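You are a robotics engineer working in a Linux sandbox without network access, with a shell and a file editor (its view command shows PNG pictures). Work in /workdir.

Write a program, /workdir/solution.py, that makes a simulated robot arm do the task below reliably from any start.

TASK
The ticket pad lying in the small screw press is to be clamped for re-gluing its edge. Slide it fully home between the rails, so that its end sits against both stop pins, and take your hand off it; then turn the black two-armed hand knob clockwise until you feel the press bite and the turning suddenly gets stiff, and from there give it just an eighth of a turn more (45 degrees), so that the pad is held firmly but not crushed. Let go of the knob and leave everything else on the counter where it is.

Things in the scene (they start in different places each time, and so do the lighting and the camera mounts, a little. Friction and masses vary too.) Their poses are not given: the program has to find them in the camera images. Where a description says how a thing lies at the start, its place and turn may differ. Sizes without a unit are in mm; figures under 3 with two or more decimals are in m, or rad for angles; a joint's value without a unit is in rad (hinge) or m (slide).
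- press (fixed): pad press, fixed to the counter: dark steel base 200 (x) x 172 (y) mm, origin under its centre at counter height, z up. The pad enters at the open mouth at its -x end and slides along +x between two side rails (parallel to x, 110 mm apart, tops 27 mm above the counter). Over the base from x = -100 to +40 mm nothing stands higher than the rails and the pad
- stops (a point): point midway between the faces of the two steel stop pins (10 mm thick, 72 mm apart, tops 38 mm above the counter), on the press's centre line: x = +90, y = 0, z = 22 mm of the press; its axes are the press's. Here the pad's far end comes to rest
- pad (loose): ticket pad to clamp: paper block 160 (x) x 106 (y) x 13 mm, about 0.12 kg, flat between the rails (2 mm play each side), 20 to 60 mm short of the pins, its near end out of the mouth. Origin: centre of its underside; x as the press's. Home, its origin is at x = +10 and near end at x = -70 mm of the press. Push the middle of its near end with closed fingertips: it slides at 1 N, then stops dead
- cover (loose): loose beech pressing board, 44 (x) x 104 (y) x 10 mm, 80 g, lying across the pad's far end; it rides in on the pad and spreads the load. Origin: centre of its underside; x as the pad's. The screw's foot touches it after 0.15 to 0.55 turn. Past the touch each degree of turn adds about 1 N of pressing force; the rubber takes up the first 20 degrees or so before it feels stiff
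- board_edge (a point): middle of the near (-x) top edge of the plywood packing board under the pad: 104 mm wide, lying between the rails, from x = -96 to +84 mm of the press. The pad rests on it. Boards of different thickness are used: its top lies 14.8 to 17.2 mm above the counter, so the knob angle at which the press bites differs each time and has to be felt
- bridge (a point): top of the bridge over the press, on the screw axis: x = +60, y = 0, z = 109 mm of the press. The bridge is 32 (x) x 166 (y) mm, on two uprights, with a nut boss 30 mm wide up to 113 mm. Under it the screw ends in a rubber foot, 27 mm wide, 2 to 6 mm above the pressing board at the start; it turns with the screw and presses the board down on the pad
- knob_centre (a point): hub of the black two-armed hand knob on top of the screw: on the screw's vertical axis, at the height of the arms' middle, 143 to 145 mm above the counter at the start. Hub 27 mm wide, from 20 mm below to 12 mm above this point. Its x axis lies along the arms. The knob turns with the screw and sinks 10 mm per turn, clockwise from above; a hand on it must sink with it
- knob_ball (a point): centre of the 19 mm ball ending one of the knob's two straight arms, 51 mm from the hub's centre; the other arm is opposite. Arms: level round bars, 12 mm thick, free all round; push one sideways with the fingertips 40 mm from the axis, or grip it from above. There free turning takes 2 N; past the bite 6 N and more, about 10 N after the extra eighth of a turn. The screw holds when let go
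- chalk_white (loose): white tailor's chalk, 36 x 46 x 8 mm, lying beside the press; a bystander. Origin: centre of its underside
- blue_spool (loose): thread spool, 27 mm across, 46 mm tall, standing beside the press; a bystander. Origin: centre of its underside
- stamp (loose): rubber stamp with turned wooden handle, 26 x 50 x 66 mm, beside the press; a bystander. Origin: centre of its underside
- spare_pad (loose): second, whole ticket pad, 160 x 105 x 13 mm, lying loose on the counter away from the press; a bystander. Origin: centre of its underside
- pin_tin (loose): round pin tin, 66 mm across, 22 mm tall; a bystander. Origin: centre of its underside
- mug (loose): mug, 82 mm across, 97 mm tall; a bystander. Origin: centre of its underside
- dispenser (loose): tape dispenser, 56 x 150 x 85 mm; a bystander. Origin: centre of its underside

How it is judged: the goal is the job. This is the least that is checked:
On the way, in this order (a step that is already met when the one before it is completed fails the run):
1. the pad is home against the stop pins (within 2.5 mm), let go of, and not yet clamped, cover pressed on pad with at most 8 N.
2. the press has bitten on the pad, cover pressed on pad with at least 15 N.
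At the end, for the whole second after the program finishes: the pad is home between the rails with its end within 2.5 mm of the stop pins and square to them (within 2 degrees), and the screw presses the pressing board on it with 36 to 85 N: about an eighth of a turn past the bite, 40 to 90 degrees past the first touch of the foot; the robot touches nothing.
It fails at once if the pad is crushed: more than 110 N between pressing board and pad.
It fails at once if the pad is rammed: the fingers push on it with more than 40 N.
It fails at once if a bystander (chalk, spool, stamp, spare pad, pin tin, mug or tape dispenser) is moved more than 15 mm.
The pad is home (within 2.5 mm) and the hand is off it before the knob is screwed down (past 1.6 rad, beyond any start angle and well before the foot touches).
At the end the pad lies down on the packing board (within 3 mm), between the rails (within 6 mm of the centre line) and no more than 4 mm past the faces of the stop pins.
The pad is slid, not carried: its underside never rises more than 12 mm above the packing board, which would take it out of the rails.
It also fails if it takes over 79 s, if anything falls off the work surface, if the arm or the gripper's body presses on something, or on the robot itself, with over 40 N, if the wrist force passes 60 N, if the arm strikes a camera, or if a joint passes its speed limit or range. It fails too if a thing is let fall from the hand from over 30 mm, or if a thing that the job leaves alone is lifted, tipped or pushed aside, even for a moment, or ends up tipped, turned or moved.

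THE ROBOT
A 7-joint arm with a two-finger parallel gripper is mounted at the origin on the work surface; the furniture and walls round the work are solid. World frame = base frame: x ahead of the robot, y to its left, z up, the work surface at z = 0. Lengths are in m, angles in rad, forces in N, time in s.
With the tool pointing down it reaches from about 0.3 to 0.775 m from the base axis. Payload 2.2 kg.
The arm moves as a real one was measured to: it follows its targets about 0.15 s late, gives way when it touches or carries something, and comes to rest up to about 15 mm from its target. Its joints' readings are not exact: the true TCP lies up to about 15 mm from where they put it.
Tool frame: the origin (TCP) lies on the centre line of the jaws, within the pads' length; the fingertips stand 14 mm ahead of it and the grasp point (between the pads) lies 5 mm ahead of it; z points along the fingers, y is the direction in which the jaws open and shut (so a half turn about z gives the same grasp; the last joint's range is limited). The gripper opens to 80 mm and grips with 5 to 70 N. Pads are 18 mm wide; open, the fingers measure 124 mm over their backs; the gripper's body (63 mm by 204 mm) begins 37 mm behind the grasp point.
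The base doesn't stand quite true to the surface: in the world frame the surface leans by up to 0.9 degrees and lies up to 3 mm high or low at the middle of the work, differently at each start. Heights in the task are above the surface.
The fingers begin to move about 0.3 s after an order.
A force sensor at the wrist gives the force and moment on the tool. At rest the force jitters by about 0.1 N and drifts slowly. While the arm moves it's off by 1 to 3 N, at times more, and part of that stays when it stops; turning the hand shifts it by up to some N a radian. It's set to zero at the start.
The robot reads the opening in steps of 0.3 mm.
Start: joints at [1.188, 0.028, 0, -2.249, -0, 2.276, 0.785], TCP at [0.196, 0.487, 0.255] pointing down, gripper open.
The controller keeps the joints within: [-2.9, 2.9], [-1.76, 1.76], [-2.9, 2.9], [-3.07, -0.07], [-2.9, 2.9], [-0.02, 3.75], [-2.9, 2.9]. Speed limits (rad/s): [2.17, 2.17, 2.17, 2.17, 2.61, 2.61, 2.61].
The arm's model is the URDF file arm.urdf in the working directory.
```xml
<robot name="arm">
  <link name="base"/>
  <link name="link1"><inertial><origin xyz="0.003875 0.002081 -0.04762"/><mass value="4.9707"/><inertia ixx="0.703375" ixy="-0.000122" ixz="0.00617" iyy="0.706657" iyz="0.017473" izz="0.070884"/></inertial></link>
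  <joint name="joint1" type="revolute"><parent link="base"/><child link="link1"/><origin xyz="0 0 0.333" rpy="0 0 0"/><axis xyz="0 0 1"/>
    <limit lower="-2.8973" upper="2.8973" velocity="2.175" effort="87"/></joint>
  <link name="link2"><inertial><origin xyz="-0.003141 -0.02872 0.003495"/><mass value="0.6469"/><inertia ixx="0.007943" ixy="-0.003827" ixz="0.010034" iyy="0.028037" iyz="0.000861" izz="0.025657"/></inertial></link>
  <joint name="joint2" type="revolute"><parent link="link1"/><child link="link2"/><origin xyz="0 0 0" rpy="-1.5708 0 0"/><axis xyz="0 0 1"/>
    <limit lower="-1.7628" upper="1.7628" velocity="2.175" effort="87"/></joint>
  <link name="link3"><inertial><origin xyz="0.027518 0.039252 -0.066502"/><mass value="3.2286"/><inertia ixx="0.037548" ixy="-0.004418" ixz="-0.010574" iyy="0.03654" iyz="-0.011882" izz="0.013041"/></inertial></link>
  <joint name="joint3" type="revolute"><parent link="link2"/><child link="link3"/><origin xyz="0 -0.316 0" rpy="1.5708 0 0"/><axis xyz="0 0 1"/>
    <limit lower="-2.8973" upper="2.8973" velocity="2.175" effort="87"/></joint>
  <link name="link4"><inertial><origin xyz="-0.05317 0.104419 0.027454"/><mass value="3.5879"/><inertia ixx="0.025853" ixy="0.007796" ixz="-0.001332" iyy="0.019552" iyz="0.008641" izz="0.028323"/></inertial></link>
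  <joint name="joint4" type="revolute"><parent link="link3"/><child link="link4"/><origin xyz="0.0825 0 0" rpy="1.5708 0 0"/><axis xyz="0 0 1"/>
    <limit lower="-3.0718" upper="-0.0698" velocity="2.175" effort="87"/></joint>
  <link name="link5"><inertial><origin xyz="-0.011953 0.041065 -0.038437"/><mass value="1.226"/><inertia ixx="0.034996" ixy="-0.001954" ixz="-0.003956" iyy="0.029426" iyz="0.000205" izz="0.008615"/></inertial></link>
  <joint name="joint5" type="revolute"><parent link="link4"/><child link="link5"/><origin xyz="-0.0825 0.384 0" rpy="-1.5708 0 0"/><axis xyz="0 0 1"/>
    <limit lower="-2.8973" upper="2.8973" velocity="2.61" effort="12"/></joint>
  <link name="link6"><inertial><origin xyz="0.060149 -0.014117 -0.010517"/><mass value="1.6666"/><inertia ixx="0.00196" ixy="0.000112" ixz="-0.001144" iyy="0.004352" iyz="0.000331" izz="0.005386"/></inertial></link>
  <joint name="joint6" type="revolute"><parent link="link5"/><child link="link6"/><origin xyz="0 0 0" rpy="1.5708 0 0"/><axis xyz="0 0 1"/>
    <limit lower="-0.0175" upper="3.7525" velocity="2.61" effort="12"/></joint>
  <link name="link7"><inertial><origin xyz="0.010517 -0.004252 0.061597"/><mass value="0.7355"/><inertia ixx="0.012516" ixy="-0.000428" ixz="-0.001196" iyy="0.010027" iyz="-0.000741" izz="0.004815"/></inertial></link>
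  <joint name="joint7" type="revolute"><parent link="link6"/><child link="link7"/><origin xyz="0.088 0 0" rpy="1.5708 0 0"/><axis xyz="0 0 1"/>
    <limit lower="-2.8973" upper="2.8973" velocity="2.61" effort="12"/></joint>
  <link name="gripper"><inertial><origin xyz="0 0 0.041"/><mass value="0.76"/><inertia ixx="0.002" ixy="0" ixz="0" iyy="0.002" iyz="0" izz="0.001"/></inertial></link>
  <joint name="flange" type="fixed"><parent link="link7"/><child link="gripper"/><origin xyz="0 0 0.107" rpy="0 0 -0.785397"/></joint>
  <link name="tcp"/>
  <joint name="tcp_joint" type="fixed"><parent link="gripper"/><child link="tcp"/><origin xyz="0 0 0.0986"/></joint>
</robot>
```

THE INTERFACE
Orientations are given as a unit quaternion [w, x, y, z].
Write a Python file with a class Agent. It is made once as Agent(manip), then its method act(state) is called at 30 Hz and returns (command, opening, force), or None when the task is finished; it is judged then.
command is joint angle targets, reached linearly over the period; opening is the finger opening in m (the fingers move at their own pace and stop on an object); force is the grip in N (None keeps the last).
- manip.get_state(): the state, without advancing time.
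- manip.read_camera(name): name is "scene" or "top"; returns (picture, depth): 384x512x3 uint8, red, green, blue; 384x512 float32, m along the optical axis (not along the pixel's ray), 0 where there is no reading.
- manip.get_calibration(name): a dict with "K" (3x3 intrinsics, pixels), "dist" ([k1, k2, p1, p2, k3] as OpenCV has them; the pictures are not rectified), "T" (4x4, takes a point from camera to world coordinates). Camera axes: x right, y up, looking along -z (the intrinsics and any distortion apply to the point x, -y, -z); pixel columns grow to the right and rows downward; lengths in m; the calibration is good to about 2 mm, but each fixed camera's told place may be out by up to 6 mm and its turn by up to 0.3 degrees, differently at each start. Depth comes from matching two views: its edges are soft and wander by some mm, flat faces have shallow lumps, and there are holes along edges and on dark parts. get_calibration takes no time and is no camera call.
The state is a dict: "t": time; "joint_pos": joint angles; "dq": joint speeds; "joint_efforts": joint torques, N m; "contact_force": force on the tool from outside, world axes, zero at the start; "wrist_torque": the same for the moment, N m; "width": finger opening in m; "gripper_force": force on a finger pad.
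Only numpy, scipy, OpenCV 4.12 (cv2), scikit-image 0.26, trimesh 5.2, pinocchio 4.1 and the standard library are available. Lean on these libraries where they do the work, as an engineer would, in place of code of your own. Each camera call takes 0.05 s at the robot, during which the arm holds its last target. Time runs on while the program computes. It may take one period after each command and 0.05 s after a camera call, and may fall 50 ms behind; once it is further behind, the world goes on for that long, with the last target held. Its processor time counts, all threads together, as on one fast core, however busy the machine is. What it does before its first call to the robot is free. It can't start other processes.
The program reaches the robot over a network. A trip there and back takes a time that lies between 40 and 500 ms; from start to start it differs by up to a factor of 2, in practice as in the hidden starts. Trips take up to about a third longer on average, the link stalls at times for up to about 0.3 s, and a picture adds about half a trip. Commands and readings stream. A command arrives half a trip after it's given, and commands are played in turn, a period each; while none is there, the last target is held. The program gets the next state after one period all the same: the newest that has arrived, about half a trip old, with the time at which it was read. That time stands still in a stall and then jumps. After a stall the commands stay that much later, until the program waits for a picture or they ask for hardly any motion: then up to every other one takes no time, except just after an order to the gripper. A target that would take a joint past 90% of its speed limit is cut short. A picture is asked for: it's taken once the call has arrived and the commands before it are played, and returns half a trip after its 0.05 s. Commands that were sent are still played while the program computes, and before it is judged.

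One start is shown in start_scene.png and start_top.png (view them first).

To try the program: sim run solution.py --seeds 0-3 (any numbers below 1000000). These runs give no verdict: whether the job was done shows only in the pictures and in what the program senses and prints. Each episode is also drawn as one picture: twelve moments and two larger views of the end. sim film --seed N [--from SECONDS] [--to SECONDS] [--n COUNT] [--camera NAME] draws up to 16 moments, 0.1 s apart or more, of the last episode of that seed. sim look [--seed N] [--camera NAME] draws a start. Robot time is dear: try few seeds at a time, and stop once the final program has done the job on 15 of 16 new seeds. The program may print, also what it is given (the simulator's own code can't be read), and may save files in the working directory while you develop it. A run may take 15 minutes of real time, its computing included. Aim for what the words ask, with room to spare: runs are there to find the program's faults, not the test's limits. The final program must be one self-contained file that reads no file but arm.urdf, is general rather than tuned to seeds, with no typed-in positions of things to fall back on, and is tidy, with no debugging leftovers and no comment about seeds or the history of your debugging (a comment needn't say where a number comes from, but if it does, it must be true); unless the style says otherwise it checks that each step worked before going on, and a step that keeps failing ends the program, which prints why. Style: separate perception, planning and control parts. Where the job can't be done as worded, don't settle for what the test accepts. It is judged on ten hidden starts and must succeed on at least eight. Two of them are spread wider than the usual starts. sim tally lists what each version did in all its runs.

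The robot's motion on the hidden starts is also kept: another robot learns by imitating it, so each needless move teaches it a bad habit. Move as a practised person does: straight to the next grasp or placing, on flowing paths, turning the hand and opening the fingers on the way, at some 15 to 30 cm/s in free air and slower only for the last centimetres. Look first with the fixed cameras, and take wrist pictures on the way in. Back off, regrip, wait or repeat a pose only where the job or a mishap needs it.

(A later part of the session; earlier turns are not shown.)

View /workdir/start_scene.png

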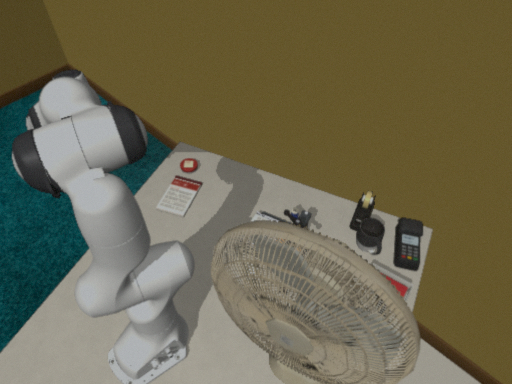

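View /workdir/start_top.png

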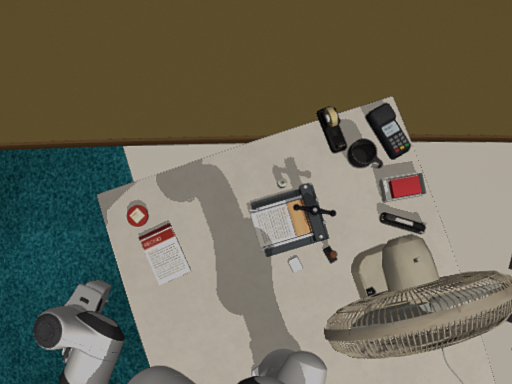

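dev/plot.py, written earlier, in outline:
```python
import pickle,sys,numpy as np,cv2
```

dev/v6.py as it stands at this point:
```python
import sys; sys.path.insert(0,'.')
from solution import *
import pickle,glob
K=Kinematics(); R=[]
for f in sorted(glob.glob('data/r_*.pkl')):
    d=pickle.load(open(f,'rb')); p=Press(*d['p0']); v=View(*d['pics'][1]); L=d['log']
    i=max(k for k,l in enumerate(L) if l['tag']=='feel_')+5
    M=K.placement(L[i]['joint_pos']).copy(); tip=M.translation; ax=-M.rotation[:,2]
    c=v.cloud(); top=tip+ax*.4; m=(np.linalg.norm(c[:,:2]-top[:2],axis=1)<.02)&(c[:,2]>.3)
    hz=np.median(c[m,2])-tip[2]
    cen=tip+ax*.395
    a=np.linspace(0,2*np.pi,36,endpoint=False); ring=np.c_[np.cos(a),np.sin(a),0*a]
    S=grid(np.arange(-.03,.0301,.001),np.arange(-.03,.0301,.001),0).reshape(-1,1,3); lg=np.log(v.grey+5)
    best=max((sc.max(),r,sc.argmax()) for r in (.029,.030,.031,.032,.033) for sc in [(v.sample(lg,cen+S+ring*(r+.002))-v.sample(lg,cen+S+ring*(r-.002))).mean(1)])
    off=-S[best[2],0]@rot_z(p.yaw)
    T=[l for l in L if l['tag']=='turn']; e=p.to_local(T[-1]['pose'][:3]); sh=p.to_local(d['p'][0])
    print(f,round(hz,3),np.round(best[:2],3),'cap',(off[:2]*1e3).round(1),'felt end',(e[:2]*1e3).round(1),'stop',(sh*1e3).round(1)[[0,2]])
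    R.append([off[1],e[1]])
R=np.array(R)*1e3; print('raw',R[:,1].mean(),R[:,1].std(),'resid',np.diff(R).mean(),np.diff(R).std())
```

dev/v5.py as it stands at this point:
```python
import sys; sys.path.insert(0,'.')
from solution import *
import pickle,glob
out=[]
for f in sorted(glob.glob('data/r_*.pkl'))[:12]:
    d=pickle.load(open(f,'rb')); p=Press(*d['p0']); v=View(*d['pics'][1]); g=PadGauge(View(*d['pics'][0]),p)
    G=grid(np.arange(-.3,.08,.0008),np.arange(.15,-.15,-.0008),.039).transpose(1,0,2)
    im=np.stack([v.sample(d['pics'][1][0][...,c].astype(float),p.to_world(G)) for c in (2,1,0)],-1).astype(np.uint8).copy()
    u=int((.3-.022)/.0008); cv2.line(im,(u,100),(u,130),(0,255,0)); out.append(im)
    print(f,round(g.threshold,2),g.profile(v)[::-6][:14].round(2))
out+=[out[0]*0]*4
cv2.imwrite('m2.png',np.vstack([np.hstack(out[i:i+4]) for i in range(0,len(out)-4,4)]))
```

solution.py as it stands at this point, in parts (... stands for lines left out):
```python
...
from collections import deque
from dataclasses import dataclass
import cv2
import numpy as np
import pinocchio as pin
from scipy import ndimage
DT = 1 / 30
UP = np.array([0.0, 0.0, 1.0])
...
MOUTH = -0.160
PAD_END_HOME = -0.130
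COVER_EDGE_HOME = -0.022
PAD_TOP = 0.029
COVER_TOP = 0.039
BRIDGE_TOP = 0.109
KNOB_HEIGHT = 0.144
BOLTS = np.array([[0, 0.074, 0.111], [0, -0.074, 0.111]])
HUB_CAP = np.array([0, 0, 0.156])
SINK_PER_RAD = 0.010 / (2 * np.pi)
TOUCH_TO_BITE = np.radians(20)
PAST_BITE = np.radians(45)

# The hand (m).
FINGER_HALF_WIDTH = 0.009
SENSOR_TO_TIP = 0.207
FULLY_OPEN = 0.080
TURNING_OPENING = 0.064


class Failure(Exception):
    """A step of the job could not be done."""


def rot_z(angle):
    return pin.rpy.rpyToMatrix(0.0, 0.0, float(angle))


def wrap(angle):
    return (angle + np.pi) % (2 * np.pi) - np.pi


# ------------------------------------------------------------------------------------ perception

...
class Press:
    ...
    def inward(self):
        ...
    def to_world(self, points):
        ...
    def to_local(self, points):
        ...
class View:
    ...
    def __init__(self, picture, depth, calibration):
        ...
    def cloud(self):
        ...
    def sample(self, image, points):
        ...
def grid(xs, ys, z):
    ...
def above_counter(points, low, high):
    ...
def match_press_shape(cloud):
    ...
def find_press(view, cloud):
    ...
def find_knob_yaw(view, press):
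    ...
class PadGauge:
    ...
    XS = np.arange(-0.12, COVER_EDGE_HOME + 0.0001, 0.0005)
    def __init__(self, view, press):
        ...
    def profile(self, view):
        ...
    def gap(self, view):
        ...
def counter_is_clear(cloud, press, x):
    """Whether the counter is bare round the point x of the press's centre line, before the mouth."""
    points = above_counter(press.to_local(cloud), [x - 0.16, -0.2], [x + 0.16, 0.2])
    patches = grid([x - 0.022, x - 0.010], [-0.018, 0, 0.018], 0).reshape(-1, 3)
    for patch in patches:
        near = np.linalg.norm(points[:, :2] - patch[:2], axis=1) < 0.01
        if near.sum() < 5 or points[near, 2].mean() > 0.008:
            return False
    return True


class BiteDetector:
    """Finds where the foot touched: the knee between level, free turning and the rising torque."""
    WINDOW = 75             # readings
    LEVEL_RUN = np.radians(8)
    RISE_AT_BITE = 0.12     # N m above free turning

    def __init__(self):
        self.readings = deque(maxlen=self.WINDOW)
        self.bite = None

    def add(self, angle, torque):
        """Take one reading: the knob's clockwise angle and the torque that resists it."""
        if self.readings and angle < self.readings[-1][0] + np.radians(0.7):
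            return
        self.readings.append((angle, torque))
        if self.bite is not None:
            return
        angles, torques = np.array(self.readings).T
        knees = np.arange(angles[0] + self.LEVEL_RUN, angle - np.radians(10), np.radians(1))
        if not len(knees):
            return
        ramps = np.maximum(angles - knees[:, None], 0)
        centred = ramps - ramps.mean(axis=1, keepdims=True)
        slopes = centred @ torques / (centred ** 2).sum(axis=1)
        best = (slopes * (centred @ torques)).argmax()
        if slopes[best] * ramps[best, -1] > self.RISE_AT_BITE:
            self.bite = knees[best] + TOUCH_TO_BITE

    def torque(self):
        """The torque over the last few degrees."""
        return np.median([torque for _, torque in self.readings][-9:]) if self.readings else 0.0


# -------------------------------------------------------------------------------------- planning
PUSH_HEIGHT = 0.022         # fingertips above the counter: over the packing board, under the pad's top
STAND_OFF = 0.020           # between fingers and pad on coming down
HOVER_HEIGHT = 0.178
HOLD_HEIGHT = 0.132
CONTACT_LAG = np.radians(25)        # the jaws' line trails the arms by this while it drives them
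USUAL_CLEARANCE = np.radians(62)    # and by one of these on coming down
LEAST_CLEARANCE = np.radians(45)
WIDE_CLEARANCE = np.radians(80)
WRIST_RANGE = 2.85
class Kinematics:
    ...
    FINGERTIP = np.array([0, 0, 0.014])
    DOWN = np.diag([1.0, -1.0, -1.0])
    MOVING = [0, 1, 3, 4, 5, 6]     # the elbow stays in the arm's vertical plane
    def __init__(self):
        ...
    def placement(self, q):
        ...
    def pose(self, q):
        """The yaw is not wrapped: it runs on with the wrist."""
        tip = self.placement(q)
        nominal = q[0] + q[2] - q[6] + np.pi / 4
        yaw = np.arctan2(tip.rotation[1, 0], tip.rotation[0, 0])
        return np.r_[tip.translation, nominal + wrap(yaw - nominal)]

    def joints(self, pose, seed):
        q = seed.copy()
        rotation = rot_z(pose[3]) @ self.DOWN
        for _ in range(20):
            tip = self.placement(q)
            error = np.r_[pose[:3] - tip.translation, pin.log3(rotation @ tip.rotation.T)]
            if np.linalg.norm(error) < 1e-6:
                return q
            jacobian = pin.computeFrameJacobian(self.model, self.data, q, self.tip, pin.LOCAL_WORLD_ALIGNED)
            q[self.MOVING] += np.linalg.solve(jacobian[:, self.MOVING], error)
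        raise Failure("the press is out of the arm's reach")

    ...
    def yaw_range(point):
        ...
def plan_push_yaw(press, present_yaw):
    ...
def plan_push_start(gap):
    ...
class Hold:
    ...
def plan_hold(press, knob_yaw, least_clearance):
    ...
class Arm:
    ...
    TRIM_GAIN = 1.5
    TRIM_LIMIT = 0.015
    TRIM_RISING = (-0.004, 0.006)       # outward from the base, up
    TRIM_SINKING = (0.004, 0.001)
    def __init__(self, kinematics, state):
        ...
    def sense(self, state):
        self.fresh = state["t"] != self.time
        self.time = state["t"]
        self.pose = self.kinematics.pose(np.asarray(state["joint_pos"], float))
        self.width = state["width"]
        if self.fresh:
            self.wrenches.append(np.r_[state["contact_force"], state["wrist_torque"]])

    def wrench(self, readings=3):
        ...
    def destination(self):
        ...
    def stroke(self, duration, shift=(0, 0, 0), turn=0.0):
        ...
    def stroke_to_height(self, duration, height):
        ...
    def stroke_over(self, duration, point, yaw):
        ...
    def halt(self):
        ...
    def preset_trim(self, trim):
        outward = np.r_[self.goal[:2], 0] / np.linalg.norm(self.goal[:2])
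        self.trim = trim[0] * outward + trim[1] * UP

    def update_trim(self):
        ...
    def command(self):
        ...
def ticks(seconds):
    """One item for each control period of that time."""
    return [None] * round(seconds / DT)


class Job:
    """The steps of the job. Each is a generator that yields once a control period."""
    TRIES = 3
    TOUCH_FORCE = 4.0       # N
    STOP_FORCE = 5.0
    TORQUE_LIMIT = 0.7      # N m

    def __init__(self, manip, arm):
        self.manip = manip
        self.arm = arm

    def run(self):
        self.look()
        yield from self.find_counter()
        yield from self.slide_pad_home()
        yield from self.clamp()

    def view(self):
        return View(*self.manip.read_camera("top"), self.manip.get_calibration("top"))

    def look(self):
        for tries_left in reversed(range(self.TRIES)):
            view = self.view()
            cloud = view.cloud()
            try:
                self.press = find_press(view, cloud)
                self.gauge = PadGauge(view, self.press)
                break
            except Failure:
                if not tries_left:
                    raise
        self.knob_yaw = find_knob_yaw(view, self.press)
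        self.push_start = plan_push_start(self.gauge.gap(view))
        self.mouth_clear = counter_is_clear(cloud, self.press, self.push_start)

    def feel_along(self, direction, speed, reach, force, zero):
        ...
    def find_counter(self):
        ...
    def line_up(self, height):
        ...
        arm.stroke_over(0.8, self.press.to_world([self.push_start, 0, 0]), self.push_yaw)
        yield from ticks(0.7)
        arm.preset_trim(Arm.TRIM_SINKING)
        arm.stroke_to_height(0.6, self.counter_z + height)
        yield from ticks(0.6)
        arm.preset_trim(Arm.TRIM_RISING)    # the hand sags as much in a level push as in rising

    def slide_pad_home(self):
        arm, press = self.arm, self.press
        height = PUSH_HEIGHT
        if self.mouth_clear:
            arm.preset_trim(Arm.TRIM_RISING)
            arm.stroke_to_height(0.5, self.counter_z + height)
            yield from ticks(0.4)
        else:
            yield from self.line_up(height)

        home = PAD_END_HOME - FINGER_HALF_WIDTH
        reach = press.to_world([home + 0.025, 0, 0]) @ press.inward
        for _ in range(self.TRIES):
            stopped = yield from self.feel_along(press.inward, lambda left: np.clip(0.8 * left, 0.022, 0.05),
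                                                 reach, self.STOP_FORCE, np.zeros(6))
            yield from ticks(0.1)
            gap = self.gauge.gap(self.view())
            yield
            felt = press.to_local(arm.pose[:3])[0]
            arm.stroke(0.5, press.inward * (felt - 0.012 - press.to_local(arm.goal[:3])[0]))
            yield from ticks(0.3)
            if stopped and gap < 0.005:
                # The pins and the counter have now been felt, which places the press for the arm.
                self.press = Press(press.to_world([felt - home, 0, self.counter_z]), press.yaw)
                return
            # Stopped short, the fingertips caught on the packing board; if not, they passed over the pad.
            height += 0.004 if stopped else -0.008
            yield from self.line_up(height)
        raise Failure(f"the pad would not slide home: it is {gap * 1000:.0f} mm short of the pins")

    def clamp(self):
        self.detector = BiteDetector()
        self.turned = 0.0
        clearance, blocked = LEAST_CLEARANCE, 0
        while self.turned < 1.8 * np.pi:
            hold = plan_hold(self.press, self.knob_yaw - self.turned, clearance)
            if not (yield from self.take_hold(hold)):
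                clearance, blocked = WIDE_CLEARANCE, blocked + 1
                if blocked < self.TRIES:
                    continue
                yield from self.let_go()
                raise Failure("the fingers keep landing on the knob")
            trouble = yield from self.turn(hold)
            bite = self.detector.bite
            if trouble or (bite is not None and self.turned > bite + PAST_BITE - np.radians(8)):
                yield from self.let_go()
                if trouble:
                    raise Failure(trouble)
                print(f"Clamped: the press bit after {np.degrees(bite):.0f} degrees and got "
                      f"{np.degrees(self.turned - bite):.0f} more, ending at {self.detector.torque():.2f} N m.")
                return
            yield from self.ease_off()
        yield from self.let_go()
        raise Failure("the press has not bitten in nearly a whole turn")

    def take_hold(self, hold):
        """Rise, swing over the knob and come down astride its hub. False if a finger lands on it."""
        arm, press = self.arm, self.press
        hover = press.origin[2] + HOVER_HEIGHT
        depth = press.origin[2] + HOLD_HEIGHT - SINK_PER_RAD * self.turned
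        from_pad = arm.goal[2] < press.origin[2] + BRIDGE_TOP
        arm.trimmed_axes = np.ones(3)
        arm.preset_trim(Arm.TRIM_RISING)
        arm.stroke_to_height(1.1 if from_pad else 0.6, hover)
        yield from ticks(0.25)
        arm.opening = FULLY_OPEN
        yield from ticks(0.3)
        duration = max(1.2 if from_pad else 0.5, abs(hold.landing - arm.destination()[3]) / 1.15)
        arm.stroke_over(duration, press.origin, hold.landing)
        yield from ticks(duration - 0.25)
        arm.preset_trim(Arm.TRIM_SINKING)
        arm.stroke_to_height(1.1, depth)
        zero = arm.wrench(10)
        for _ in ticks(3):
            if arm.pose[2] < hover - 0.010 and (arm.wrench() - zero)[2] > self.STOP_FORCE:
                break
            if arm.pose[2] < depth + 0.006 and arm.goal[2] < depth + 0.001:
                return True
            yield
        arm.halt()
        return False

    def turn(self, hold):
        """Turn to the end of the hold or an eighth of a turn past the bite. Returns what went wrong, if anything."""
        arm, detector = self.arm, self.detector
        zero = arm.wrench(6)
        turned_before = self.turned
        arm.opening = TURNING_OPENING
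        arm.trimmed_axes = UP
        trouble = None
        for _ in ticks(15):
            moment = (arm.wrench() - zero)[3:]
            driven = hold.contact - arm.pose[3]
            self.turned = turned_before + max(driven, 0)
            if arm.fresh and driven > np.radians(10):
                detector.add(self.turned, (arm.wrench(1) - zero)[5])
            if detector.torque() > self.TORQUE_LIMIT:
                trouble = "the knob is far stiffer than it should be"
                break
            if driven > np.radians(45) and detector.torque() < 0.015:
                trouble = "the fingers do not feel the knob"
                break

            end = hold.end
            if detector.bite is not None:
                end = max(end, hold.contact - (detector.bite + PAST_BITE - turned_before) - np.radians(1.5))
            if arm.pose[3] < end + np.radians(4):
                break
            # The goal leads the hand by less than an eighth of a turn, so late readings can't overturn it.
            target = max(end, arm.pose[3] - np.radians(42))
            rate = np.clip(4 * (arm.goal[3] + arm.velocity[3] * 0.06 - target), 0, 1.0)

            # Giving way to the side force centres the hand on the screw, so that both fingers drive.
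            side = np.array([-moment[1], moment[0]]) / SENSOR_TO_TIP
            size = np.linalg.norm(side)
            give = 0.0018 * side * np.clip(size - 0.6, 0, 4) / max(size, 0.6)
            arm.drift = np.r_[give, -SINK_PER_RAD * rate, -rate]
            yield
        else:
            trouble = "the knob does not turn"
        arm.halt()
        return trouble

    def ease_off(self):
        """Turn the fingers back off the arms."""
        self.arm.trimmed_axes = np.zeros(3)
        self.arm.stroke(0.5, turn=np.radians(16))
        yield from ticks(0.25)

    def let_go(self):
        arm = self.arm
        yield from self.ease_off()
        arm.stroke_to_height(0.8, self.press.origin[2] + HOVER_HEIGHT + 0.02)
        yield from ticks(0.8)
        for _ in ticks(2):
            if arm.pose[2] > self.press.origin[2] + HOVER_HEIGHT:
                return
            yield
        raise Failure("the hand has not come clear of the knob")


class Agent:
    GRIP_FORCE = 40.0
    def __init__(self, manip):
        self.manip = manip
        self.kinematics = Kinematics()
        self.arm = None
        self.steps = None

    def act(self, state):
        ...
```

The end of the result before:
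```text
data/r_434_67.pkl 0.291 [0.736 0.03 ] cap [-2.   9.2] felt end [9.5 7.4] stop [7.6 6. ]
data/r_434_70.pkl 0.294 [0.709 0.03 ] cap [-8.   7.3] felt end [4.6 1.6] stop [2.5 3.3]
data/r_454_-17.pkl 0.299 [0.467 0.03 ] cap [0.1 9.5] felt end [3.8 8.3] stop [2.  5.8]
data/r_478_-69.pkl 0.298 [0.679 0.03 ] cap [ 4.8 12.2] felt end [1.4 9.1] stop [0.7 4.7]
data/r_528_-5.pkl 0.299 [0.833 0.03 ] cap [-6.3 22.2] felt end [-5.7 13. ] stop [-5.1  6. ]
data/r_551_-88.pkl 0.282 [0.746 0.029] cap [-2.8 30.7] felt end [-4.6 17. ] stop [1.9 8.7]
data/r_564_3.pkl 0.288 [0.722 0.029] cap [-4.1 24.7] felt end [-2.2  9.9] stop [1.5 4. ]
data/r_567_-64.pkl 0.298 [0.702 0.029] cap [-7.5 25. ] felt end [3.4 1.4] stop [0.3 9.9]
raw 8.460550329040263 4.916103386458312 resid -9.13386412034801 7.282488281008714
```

```bash
cd /workdir; sed -i 's/ax\*.395/ax*.296/; s/(.029,.030,.031,.032,.033)/(.032,.033,.034,.035)/' dev/v6.py; python dev/v6.py
```

```text
data/r_434_67.pkl 0.291 [0.709 0.033] cap [6.4 3. ] felt end [9.5 7.4] stop [7.6 6. ]
data/r_434_70.pkl 0.294 [0.677 0.033] cap [-0.5 -3. ] felt end [4.6 1.6] stop [2.5 3.3]
data/r_454_-17.pkl 0.299 [0.452 0.033] cap [1.3 3.8] felt end [3.8 8.3] stop [2.  5.8]
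data/r_478_-69.pkl 0.298 [0.635 0.033] cap [-1.3  3.4] felt end [1.4 9.1] stop [0.7 4.7]
data/r_528_-5.pkl 0.299 [0.804 0.032] cap [-4.9  4.2] felt end [-5.7 13. ] stop [-5.1  6. ]
data/r_551_-88.pkl 0.282 [0.722 0.032] cap [-0.9  9.2] felt end [-4.6 17. ] stop [1.9 8.7]
data/r_564_3.pkl 0.288 [0.687 0.032] cap [-1.5  4.2] felt end [-2.2  9.9] stop [1.5 4. ]
data/r_567_-64.pkl 0.298 [0.661 0.032] cap [ 0. -0.] felt end [3.4 1.4] stop [0.3 9.9]
raw 8.460550329040263 4.916103386458312 resid 5.368414030622933 2.124016367853224
```

```bash
cd /workdir; python - <<'E'
s=open('solution.py').read()
s=s.replace('''TURNING_OPENING = 0.064
''','''TURNING_OPENING = 0.064
WRIST_CAP_HEIGHT = 0.296    # the dark disc on top of the wrist, above the fingertips
WRIST_CAP_RADIUS = 0.0325
TIPS_INSIDE_CAP = 0.005     # the fingertips hang this much nearer the base than the cap suggests
''')
s=s.replace('''def wrap(angle):''','''def outward(point):
    """Level direction away from the robot's base."""
    return np.r_[point[:2], 0] / np.linalg.norm(point[:2])


def wrap(angle):''')
s=s.replace('''        outward = np.r_[self.goal[:2], 0] / np.linalg.norm(self.goal[:2])
        self.trim = trim[0] * outward + trim[1] * UP''','''        self.trim = trim[0] * outward(self.goal) + trim[1] * UP''')
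s=s.replace('''class BiteDetector:''','''def find_hand_error(view, cap):
    """Where the joints put the hand less where the camera sees it, given where they put the wrist's cap.

    Zero if the cap's rim can't be made out.
    """
    angles = np.linspace(0, 2 * np.pi, 24, endpoint=False)
    ring = np.c_[np.cos(angles), np.sin(angles), np.zeros(len(angles))]
    steps = np.arange(-0.024, 0.0241, 0.0015)
    shifts = grid(steps, steps, 0).reshape(-1, 1, 3)
    shade = np.log(view.grey + 5)
    outer, inner = (view.sample(shade, cap + shifts + (WRIST_CAP_RADIUS + d) * ring) for d in (0.002, -0.002))
    contrast = (outer - inner).mean(axis=1)
    if contrast.max() < 0.25:
        return np.zeros(3)
    return TIPS_INSIDE_CAP * outward(cap) - shifts[contrast.argmax(), 0]


class BiteDetector:''')
s=s.replace('''    def joints(self, pose, seed):''','''    def wrist_cap(self, q):
        return self.placement(q).act(np.array([0, 0, -WRIST_CAP_HEIGHT]))

    def joints(self, pose, seed):''')
s=s.replace('''        self.pose = self.kinematics.pose(np.asarray(state["joint_pos"], float))
        self.width = state["width"]
''','''        self.joints = np.asarray(state["joint_pos"], float)
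        self.pose = self.kinematics.pose(self.joints)
''')
s=s.replace('''            gap = self.gauge.gap(self.view())
            yield
''','''            view = self.view()
            yield       # for a reading as new as the picture
            gap = self.gauge.gap(view)
            cap = arm.kinematics.wrist_cap(arm.joints)
''')
s=s.replace('''gap < 0.005:
                # The pins and the counter have now been felt, which places the press for the arm.
                self.press = Press(press.to_world([felt - home, 0, self.counter_z]), press.yaw)
''','''gap < 0.010:
                # With the pins and counter felt and the hand seen, place the press as the joints have it.
                across = find_hand_error(view, cap) @ rot_z(press.yaw)[:, 1]
                self.press = Press(press.to_world([felt - home, across, self.counter_z]), press.yaw)
''')
s=s.replace('''        yield from self.ease_off()
        arm.stroke_to_height(0.8''','''        yield from self.ease_off()
        arm.preset_trim(Arm.TRIM_RISING)
        arm.stroke_to_height(0.8''')
s=s.replace('''    WINDOW = 75             # readings
''','''    WINDOW = np.radians(50)
''')
s=s.replace("self.readings = deque(maxlen=self.WINDOW)","self.readings = []")
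s=s.replace('''        angles, torques = np.array(self.readings).T
''','''        angles, torques = np.array([r for r in self.readings if r[0] > angle - self.WINDOW]).T
''')
s=s.replace("np.median([torque for _, torque in self.readings][-9:])","np.median([torque for _, torque in self.readings[-9:]])")
open('solution.py','w').write(s)
E
cat > dev/v7.py <<'E'
import sys; sys.path.insert(0,'.'); sys.path.insert(0,'dev')
from solution import *
from plot import panel
import pickle,glob
Y=[];g=np.arange(-60,66,1.)
for f in sorted(glob.glob('data/r_*.pkl')):
    d=pickle.load(open(f,'rb')); T=[l for l in d['log'] if l['tag']=='turn' and l['turned']>.17]; r=[]
    if not T or d['bite'] is None: continue
    for w,rise in ((140,.12),(50,.12),(42,.12),(50,.15)):
        b=BiteDetector(); b.WINDOW=np.radians(w); b.RISE_AT_BITE=rise
        for l in T:
            was=b.bite; b.add(l['turned'],l['wrist_torque'][2])
            if was is None and b.bite is not None: at=l['turned']
        r.append(np.degrees([b.bite,at-b.bite]).round())
    print(f,*r)
    Y.append(np.interp(g,np.degrees([l['turned'] for l in T])-r[1][0]+20,[l['wrist_torque'][2] for l in T]))
cv2.imwrite('m.png',np.vstack([panel(g,Y[i:i+7],'Tz about knee',['%d'%(x//10*10) for x in g],W=1300,H=350) for i in range(0,len(Y),7)]))
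E
python dev/v7.py
```

View /workdir/m.png

```text
data/r_434_67.pkl [144.  -4.] [145.  -5.] [145.  -5.] [144.  -1.]
data/r_434_70.pkl [94. -2.] [95. -3.] [95. -1.] [95.  3.]
data/r_454_-17.pkl [174.  -3.] [173.  -2.] [173.  -2.] [174.   1.]
data/r_478_-69.pkl [157.  -4.] [155.  -4.] [155.  -4.] [155.  -0.]
data/r_528_-5.pkl [152.  11.] [165.  -1.] [164.   1.] [165.   4.]
data/r_551_-88.pkl [127.   6.] [129.   5.] [129.   5.] [130.   8.]
data/r_564_3.pkl [108.  -4.] [108.  -4.] [108.  -4.] [108.  -1.]
data/r_567_-64.pkl [143.  -4.] [142.  -4.] [142.  -3.] [142.  -0.]
```

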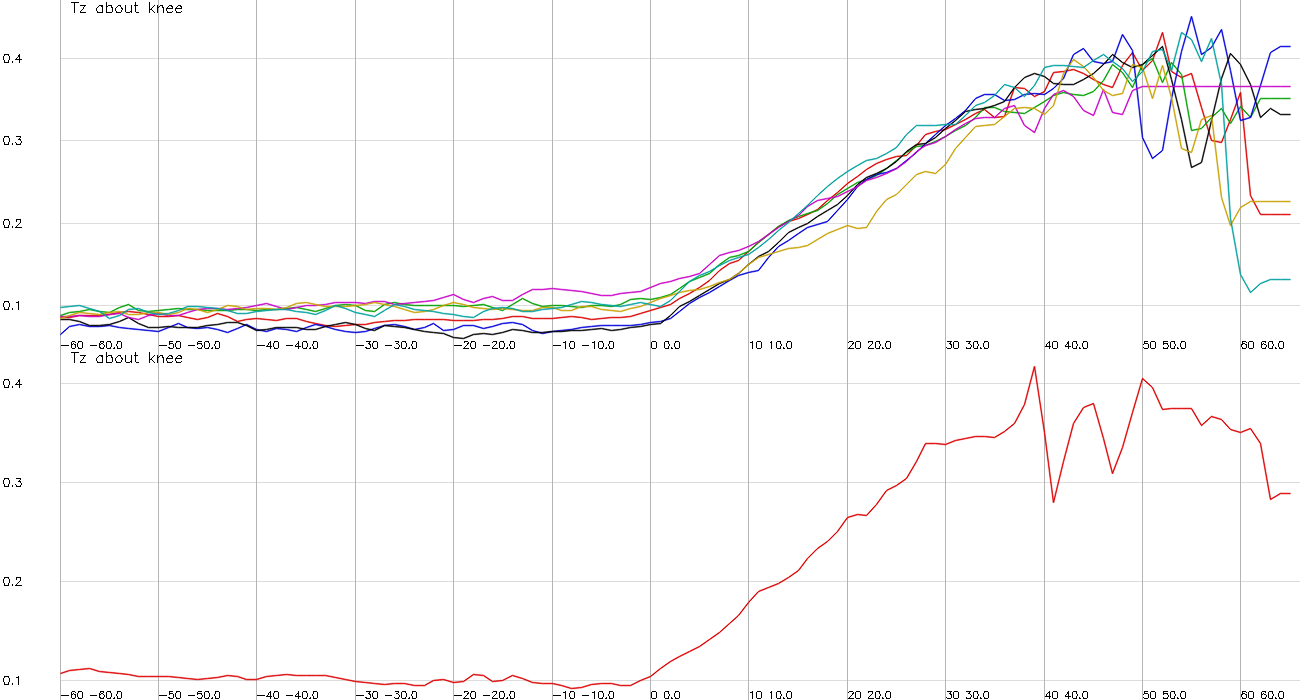

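```bash
cd /workdir; mk(){ (cat solution.py dev/logtail.py dev/aftertail.py; echo; echo "$2") > dev/$1.py; }
mk f_low "PUSH_HEIGHT=0.014"
mk f_high "PUSH_HEIGHT=0.032"
mk f_land "USUAL_CLEARANCE=LEAST_CLEARANCE=np.radians(8)"
mk f_lag "
_B=Agent
class Agent(_B):
    buf=deque(maxlen=11); n=0
    def act(self,st):
        if len(_pics)!=self.n: self.n=len(_pics); self.buf.clear()
        self.buf.append(st); return super().act(self.buf[0])"
sim run dev/f_low.py --seeds 2; sim run dev/f_high.py --seeds 3; sim run dev/f_land.py --seeds 6; sim run dev/f_lag.py --seeds 4
```

```text
seed 2: ran (24.62 s, 0.15 s of it while the program computed)
  peaks (forces smoothed over 0.04 s; joint_speed as a share of its limit): {'wrist_N': 12.54, 'joint_speed': 0.77}
  printed:
    gap 0.0485; gap 0.0245; gap -0.0; Clamped: the press bit after 198 degrees and got 43 more, ending at 0.29 N m.
    gap -0.0; AFTER knob seen-believed turn -1.8 pad end -132.5 gap -9.020562075079397e-17
    r_491_-42 clear True press shift [1.1 2.  6.4] knob 43 a 30
    land [ -0.5   0.7 136.5] end [  3.6  -1.7 123.4]
seed 2 drawn, picture: /workdir/pics/film_30_2.png
1 run
seed 3: ran (25.05 s, 0.16 s of it while the program computed)
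  peaks (forces smoothed over 0.04 s; joint_speed as a share of its limit): {'wrist_N': 11.88, 'joint_speed': 0.8}
  printed:
    gap 0.0305; gap 0.031; gap -0.0; Clamped: the press bit after 178 degrees and got 43 more, ending at 0.29 N m.
    gap -0.0; AFTER knob seen-believed turn 5.9 pad end -131.5 gap -9.020562075079397e-17
    r_440_-24 clear True press shift [-4.5  6.7  1.6] knob 70 a 24
    land [ -0.5  -2.3 137.4] end [  4.4  -3.1 126. ]
seed 3 drawn, picture: /workdir/pics/film_31_3.png
1 run
seed 6: ran (30.99 s, 0.17 s of it while the program computed)
  peaks (forces smoothed over 0.04 s; joint_speed as a share of its limit): {'wrist_N': 20.26, 'joint_speed': 0.72}
  printed:
    gap 0.036; gap 0.003; Clamped: the press bit after 151 degrees and got 43 more, ending at 0.39 N m.
    gap 0.0035; AFTER knob seen-believed turn 2.5 pad end -131.0 gap 0.003499999999999913
    r_509_-54 clear True press shift [-0.6  7.7  8.1] knob 55 a 30
    land [-1.000e-01 -9.000e-01  1.379e+02] end [  6.1  -6.5 125.7]
seed 6 drawn, picture: /workdir/pics/film_32_6.png
1 run
seed 4: ran (23.77 s, 0.17 s of it while the program computed)
  peaks (forces smoothed over 0.04 s; joint_speed as a share of its limit): {'wrist_N': 18.83, 'joint_speed': 0.78}
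  printed:
    gap 0.023; gap 0.0; Clamped: the press bit after 138 degrees and got 43 more, ending at 0.22 N m.
    gap 0.0; AFTER knob seen-believed turn 2.2 pad end -129.0 gap 0.0
    r_551_-88 clear True press shift [ 2.3 14.1  8.7] knob 32 a 40
    land [  0.2   0.6 137.3] end [  2.2  -1.5 126. ]
seed 4 drawn, picture: /workdir/pics/film_33_4.png
1 run
```

```bash
cd /workdir; python - <<'E'
s=open('solution.py').read()
old=s[s.index("            trouble = yield from self.turn(hold)"):s.index("    def take_hold")]
s=s.replace(old,'''            yield from self.turn(hold)
            bite = self.detector.bite
            if bite is not None and self.turned > bite + PAST_BITE - np.radians(8):
                break
            yield from self.ease_off()
        torque = self.detector.torque(TOUCH_TO_BITE)
        if torque < self.CLAMPED_TORQUE:
            raise Failure(f"the knob has not stayed stiff ({torque:.2f} N m), so the pad is not held")
        return (f"the press bit after {np.degrees(bite):.0f} degrees and got "
                f"{np.degrees(self.turned - bite):.0f} more, at {torque:.2f} N m")

'''.replace("TOUCH_TO_BITE)","np.radians(25))"))
s=s.replace('''        while self.turned < 1.8 * np.pi:
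''','''        while True:
            if self.turned > 1.8 * np.pi:
                raise Failure("the press has not bitten in nearly a whole turn")
''')
s=s.replace('''                if blocked < self.TRIES:
                    continue
                yield from self.let_go()
                raise Failure("the fingers keep landing on the knob")
''','''                if blocked == self.TRIES:
                    raise Failure("the fingers keep landing on the knob")
                continue
''')
s=s.replace('''        yield from self.clamp()
''','''        try:
            outcome = yield from self.clamp()
        except Failure:
            yield from self.let_go()
            raise
        yield from self.let_go()
        print(f"Clamped: {outcome}.")
''')
s=s.replace('''    def clamp(self):
''','''    def clamp(self):
        """Screw the press down, in as many holds as the wrist needs. Returns an account of it."""
''')
s=s.replace('''past the bite. Returns what went wrong, if anything."""''','''past the bite."""''')
s=s.replace("        trouble = None\n","")
s=s.replace('''                trouble = "the knob is far stiffer than it should be"
                break
''','''                raise Failure("the knob is far stiffer than it should be")
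''')
s=s.replace('''                trouble = "the fingers do not feel the knob"
                break
''','''                raise Failure("the fingers do not feel the knob")
''')
s=s.replace('''            if arm.pose[3] < end + np.radians(4):
                break
''','''            if arm.pose[3] < end + np.radians(4):
                return
''')
s=s.replace('''        else:
            trouble = "the knob does not turn"
        arm.halt()
        return trouble
''','''        raise Failure("the knob does not turn")
''')
s=s.replace('''        self.arm.trimmed_axes = np.zeros(3)
''','''        self.arm.halt()
        self.arm.trimmed_axes = np.zeros(3)
''')
s=s.replace('''    def let_go(self):
''','''    def let_go(self):
        """Lift the hand clear of the knob."""
''')
old=s[s.index("    def torque(self):"):s.index("# ---",s.index("    def torque(self):"))]
s=s.replace(old,'''    def torque(self, span=np.radians(15)):
        """The typical torque over the last span of turning."""
        if not self.readings:
            return 0.0
        return np.median([torque for angle, torque in self.readings if angle > self.readings[-1][0] - span])


''')
s=s.replace('''    TORQUE_LIMIT = 0.7      # N m
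''','''    CLAMPED_TORQUE = 0.2    # N m
    TORQUE_LIMIT = 0.7
''')
s=s.replace('''        self.manip = manip
        self.arm = arm

''','''        self.manip = manip
        self.arm = arm
        self.detector = BiteDetector()
        self.turned = 0.0       # how far the knob has been turned, clockwise

''')
s=s.replace('''        self.detector = BiteDetector()
        self.turned = 0.0
        clearance''','''        clearance''')
s=s.replace('''    def look(self):
''','''    def look(self):
        """Find the press, the knob's arms and the pad's end before the arm hides them."""
''')
s=s.replace('''    def slide_pad_home(self):
''','''    def slide_pad_home(self):
        """Push the pad's end until it stops dead, and see in a picture that it is home."""
''')
open('solution.py','w').write(s)
E
sed -n '/^class Job/,$p' solution.py; sim run solution.py --seeds 100-107
```

```text
class Job:
    """The steps of the job. Each is a generator that yields once a control period."""
    TRIES = 3
    TOUCH_FORCE = 4.0       # N
    STOP_FORCE = 5.0
    CLAMPED_TORQUE = 0.2    # N m
    TORQUE_LIMIT = 0.7

    def __init__(self, manip, arm):
        self.manip = manip
        self.arm = arm
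        self.detector = BiteDetector()
        self.turned = 0.0       # how far the knob has been turned, clockwise

    def run(self):
        self.look()
        yield from self.find_counter()
        yield from self.slide_pad_home()
        try:
            outcome = yield from self.clamp()
        except Failure:
            yield from self.let_go()
            raise
        yield from self.let_go()
        print(f"Clamped: {outcome}.")

    def view(self):
        return View(*self.manip.read_camera("top"), self.manip.get_calibration("top"))

    def look(self):
        """Find the press, the knob's arms and the pad's end before the arm hides them."""
        for tries_left in reversed(range(self.TRIES)):
            view = self.view()
            cloud = view.cloud()
            try:
                self.press = find_press(view, cloud)
                self.gauge = PadGauge(view, self.press)
                break
            except Failure:
                if not tries_left:
                    raise
        self.knob_yaw = find_knob_yaw(view, self.press)
        self.push_start = plan_push_start(self.gauge.gap(view))
        self.mouth_clear = counter_is_clear(cloud, self.press, self.push_start)

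    def feel_along(self, direction, speed, reach, force, zero):
        """Drift on until something pushes back (True) or the hand has come as far as reach (False).

        speed is a function of the distance left. The goal is never let far ahead of the hand,
        which bounds the force however late the readings come.
        """
        arm = self.arm
        for _ in ticks(10):
            if (zero - arm.wrench())[:3] @ direction > force:
                arm.halt()
                return True
            left = reach - arm.pose[:3] @ direction
            if left < 0:
                break
            lead = (arm.goal - arm.pose)[:3] @ direction
            arm.drift = np.r_[direction, 0] * speed(left) * np.clip((0.026 - lead) / 0.008, 0, 1)
            yield
        arm.halt()
        return False

    def find_counter(self):
        """Go to the pad and touch down lightly, as the joints' readings are too rough for its height.

        The touch is on the counter before the mouth or, if something lies there, on the pad itself.
        """
        arm, press = self.arm, self.press
        spot = press.to_world([self.push_start, 0, 0] if self.mouth_clear else [PAD_END_HOME + 0.005, 0, PAD_TOP])
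        self.push_yaw = plan_push_yaw(press, arm.goal[3])
        duration = np.linalg.norm(spot - arm.goal[:3]) / 0.21
        arm.stroke_over(duration, spot, self.push_yaw)
        yield from ticks(0.3)
        arm.stroke_to_height(duration, spot[2] + 0.028)
        arm.preset_trim(Arm.TRIM_SINKING)
        yield from ticks(duration - 0.1)
        if not (yield from self.feel_along(-UP, lambda left: 0.02, 0.025 - spot[2],
                                           self.TOUCH_FORCE, arm.wrench(10))):
            raise Failure("the fingertips felt nothing where the counter should be")
        height = arm.pose[2] - spot[2]
        if height > 0.021:
            raise Failure("the fingertips came down on something before the mouth of the press")
        self.counter_z = height

    def line_up(self, height):
        """Lift the fingertips over the pad and bring them down before its end."""
        arm = self.arm
        arm.preset_trim(Arm.TRIM_RISING)
        arm.stroke_to_height(0.5, self.counter_z + PAD_TOP + 0.016)
        yield from ticks(0.25)
        arm.stroke_over(0.8, self.press.to_world([self.push_start, 0, 0]), self.push_yaw)
        yield from ticks(0.7)
        arm.preset_trim(Arm.TRIM_SINKING)
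        arm.stroke_to_height(0.6, self.counter_z + height)
        yield from ticks(0.6)
        arm.preset_trim(Arm.TRIM_RISING)    # the hand sags as much in a level push as in rising

    def slide_pad_home(self):
        """Push the pad's end until it stops dead, and see in a picture that it is home."""
        arm, press = self.arm, self.press
        height = PUSH_HEIGHT
        if self.mouth_clear:
            arm.preset_trim(Arm.TRIM_RISING)
            arm.stroke_to_height(0.5, self.counter_z + height)
            yield from ticks(0.4)
        else:
            yield from self.line_up(height)

        home = PAD_END_HOME - FINGER_HALF_WIDTH
        reach = press.to_world([home + 0.025, 0, 0]) @ press.inward
        for _ in range(self.TRIES):
            stopped = yield from self.feel_along(press.inward, lambda left: np.clip(0.8 * left, 0.022, 0.05),
                                                 reach, self.STOP_FORCE, np.zeros(6))
            yield from ticks(0.1)
            view = self.view()
            yield       # for a reading as new as the picture
            gap = self.gauge.gap(view)
            cap = arm.kinematics.wrist_cap(arm.joints)
            felt = press.to_local(arm.pose[:3])[0]
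            arm.stroke(0.5, press.inward * (felt - 0.012 - press.to_local(arm.goal[:3])[0]))
            yield from ticks(0.3)
            if stopped and gap < 0.010:
                # With the pins and counter felt and the hand seen, place the press as the joints have it.
                across = find_hand_error(view, cap) @ rot_z(press.yaw)[:, 1]
                self.press = Press(press.to_world([felt - home, across, self.counter_z]), press.yaw)
                return
            # Stopped short, the fingertips caught on the packing board; if not, they passed over the pad.
            height += 0.004 if stopped else -0.008
            yield from self.line_up(height)
        raise Failure(f"the pad would not slide home: it is {gap * 1000:.0f} mm short of the pins")

    def clamp(self):
        """Screw the press down, in as many holds as the wrist needs. Returns an account of it."""
        clearance, blocked = LEAST_CLEARANCE, 0
        while True:
            if self.turned > 1.8 * np.pi:
                raise Failure("the press has not bitten in nearly a whole turn")
            hold = plan_hold(self.press, self.knob_yaw - self.turned, clearance)
            if not (yield from self.take_hold(hold)):
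                clearance, blocked = WIDE_CLEARANCE, blocked + 1
                if blocked == self.TRIES:
                    raise Failure("the fingers keep landing on the knob")
                continue
            yield from self.turn(hold)
            bite = self.detector.bite
            if bite is not None and self.turned > bite + PAST_BITE - np.radians(8):
                break
            yield from self.ease_off()
        torque = self.detector.torque(np.radians(25))
        if torque < self.CLAMPED_TORQUE:
            raise Failure(f"the knob has not stayed stiff ({torque:.2f} N m), so the pad is not held")
        return (f"the press bit after {np.degrees(bite):.0f} degrees and got "
                f"{np.degrees(self.turned - bite):.0f} more, at {torque:.2f} N m")

    def take_hold(self, hold):
        """Rise, swing over the knob and come down astride its hub. False if a finger lands on it."""
        arm, press = self.arm, self.press
        hover = press.origin[2] + HOVER_HEIGHT
        depth = press.origin[2] + HOLD_HEIGHT - SINK_PER_RAD * self.turned
        from_pad = arm.goal[2] < press.origin[2] + BRIDGE_TOP
        arm.trimmed_axes = np.ones(3)
        arm.preset_trim(Arm.TRIM_RISING)
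        arm.stroke_to_height(1.1 if from_pad else 0.6, hover)
        yield from ticks(0.25)
        arm.opening = FULLY_OPEN
        yield from ticks(0.3)
        duration = max(1.2 if from_pad else 0.5, abs(hold.landing - arm.destination()[3]) / 1.15)
        arm.stroke_over(duration, press.origin, hold.landing)
        yield from ticks(duration - 0.25)
        arm.preset_trim(Arm.TRIM_SINKING)
        arm.stroke_to_height(1.1, depth)
        zero = arm.wrench(10)
        for _ in ticks(3):
            if arm.pose[2] < hover - 0.010 and (arm.wrench() - zero)[2] > self.STOP_FORCE:
                break
            if arm.pose[2] < depth + 0.006 and arm.goal[2] < depth + 0.001:
                return True
            yield
        arm.halt()
        return False

    def turn(self, hold):
        """Turn to the end of the hold or an eighth of a turn past the bite."""
        arm, detector = self.arm, self.detector
        zero = arm.wrench(6)
        turned_before = self.turned
        arm.opening = TURNING_OPENING
        arm.trimmed_axes = UP
        for _ in ticks(15):
            moment = (arm.wrench() - zero)[3:]
            driven = hold.contact - arm.pose[3]
            self.turned = turned_before + max(driven, 0)
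            if arm.fresh and driven > np.radians(10):
                detector.add(self.turned, (arm.wrench(1) - zero)[5])
            if detector.torque() > self.TORQUE_LIMIT:
                raise Failure("the knob is far stiffer than it should be")
            if driven > np.radians(45) and detector.torque() < 0.015:
                raise Failure("the fingers do not feel the knob")

            end = hold.end
            if detector.bite is not None:
                end = max(end, hold.contact - (detector.bite + PAST_BITE - turned_before) - np.radians(1.5))
            if arm.pose[3] < end + np.radians(4):
                return
            # The goal leads the hand by less than an eighth of a turn, so late readings can't overturn it.
            target = max(end, arm.pose[3] - np.radians(42))
            rate = np.clip(4 * (arm.goal[3] + arm.velocity[3] * 0.06 - target), 0, 1.0)

            # Giving way to the side force centres the hand on the screw, so that both fingers drive.
            side = np.array([-moment[1], moment[0]]) / SENSOR_TO_TIP
            size = np.linalg.norm(side)
            give = 0.0018 * side * np.clip(size - 0.6, 0, 4) / max(size, 0.6)
            arm.drift = np.r_[give, -SINK_PER_RAD * rate, -rate]
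            yield
        raise Failure("the knob does not turn")

    def ease_off(self):
        """Turn the fingers back off the arms."""
        self.arm.halt()
        self.arm.trimmed_axes = np.zeros(3)
        self.arm.stroke(0.5, turn=np.radians(16))
        yield from ticks(0.25)

    def let_go(self):
        """Lift the hand clear of the knob."""
        arm = self.arm
        yield from self.ease_off()
        arm.preset_trim(Arm.TRIM_RISING)
        arm.stroke_to_height(0.8, self.press.origin[2] + HOVER_HEIGHT + 0.02)
        yield from ticks(0.8)
        for _ in ticks(2):
            if arm.pose[2] > self.press.origin[2] + HOVER_HEIGHT:
                return
            yield
        raise Failure("the hand has not come clear of the knob")


class Agent:
    GRIP_FORCE = 40.0

    def __init__(self, manip):
        self.manip = manip
        self.kinematics = Kinematics()
        self.arm = None
        self.steps = None

    def act(self, state):
        if self.arm is None:
            self.arm = Arm(self.kinematics, state)
            self.steps = Job(self.manip, self.arm).run()
        else:
            self.arm.sense(state)
        try:
            next(self.steps)
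            return self.arm.command(), self.arm.opening, self.GRIP_FORCE
        except StopIteration:
            return None
        except Failure as failure:
            print(f"Stopped: {failure}.")
            return None
seed 100: ran (16.68 s, 0.16 s of it while the program computed)
  peaks (forces smoothed over 0.04 s; joint_speed as a share of its limit): {'wrist_N': 12.57, 'joint_speed': 0.77}
  printed:
    Clamped: the press bit after 136 degrees and got 43 more, at 0.35 N m.
seed 101: ran (17.99 s, 0.16 s of it while the program computed)
  peaks (forces smoothed over 0.04 s; joint_speed as a share of its limit): {'wrist_N': 13.18, 'joint_speed': 0.8}
  printed:
    Clamped: the press bit after 101 degrees and got 43 more, at 0.34 N m.
seed 102: ran (17.62 s, 0.17 s of it while the program computed)
  peaks (forces smoothed over 0.04 s; joint_speed as a share of its limit): {'wrist_N': 14.73, 'joint_speed': 0.8}
  printed:
    Clamped: the press bit after 118 degrees and got 43 more, at 0.41 N m.
seed 103: ran (25.52 s, 0.15 s of it while the program computed)
  peaks (forces smoothed over 0.04 s; joint_speed as a share of its limit): {'wrist_N': 13.09, 'joint_speed': 0.69}
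  printed:
    Clamped: the press bit after 190 degrees and got 43 more, at 0.33 N m.
seed 104: ran (16.36 s, 0.16 s of it while the program computed)
  peaks (forces smoothed over 0.04 s; joint_speed as a share of its limit): {'wrist_N': 9.0, 'joint_speed': 0.8}
  printed:
    Clamped: the press bit after 122 degrees and got 43 more, at 0.37 N m.
seed 105: ran (17.94 s, 0.15 s of it while the program computed)
  peaks (forces smoothed over 0.04 s; joint_speed as a share of its limit): {'wrist_N': 10.15, 'joint_speed': 0.78}
  printed:
    Clamped: the press bit after 128 degrees and got 43 more, at 0.30 N m.
seed 106: ran (17.91 s, 0.17 s of it while the program computed)
  peaks (forces smoothed over 0.04 s; joint_speed as a share of its limit): {'wrist_N': 15.0, 'joint_speed': 0.81}
  printed:
    Clamped: the press bit after 154 degrees and got 43 more, at 0.38 N m.
seed 107: ran (17.99 s, 0.16 s of it while the program computed)
  peaks (forces smoothed over 0.04 s; joint_speed as a share of its limit): {'wrist_N': 13.92, 'joint_speed': 0.81}
  printed:
    Clamped: the press bit after 174 degrees and got 43 more, at 0.27 N m.
seed 100 drawn, picture: /workdir/pics/film_41_100.png
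seed 101 drawn, picture: /workdir/pics/film_41_101.png
seed 102 drawn, picture: /workdir/pics/film_41_102.png
seed 103 drawn, picture: /workdir/pics/film_41_103.png
seed 104 drawn, picture: /workdir/pics/film_41_104.png
seed 105 drawn, picture: /workdir/pics/film_41_105.png
seed 106 drawn, picture: /workdir/pics/film_41_106.png
seed 107 drawn, picture: /workdir/pics/film_41_107.png
8 run
```

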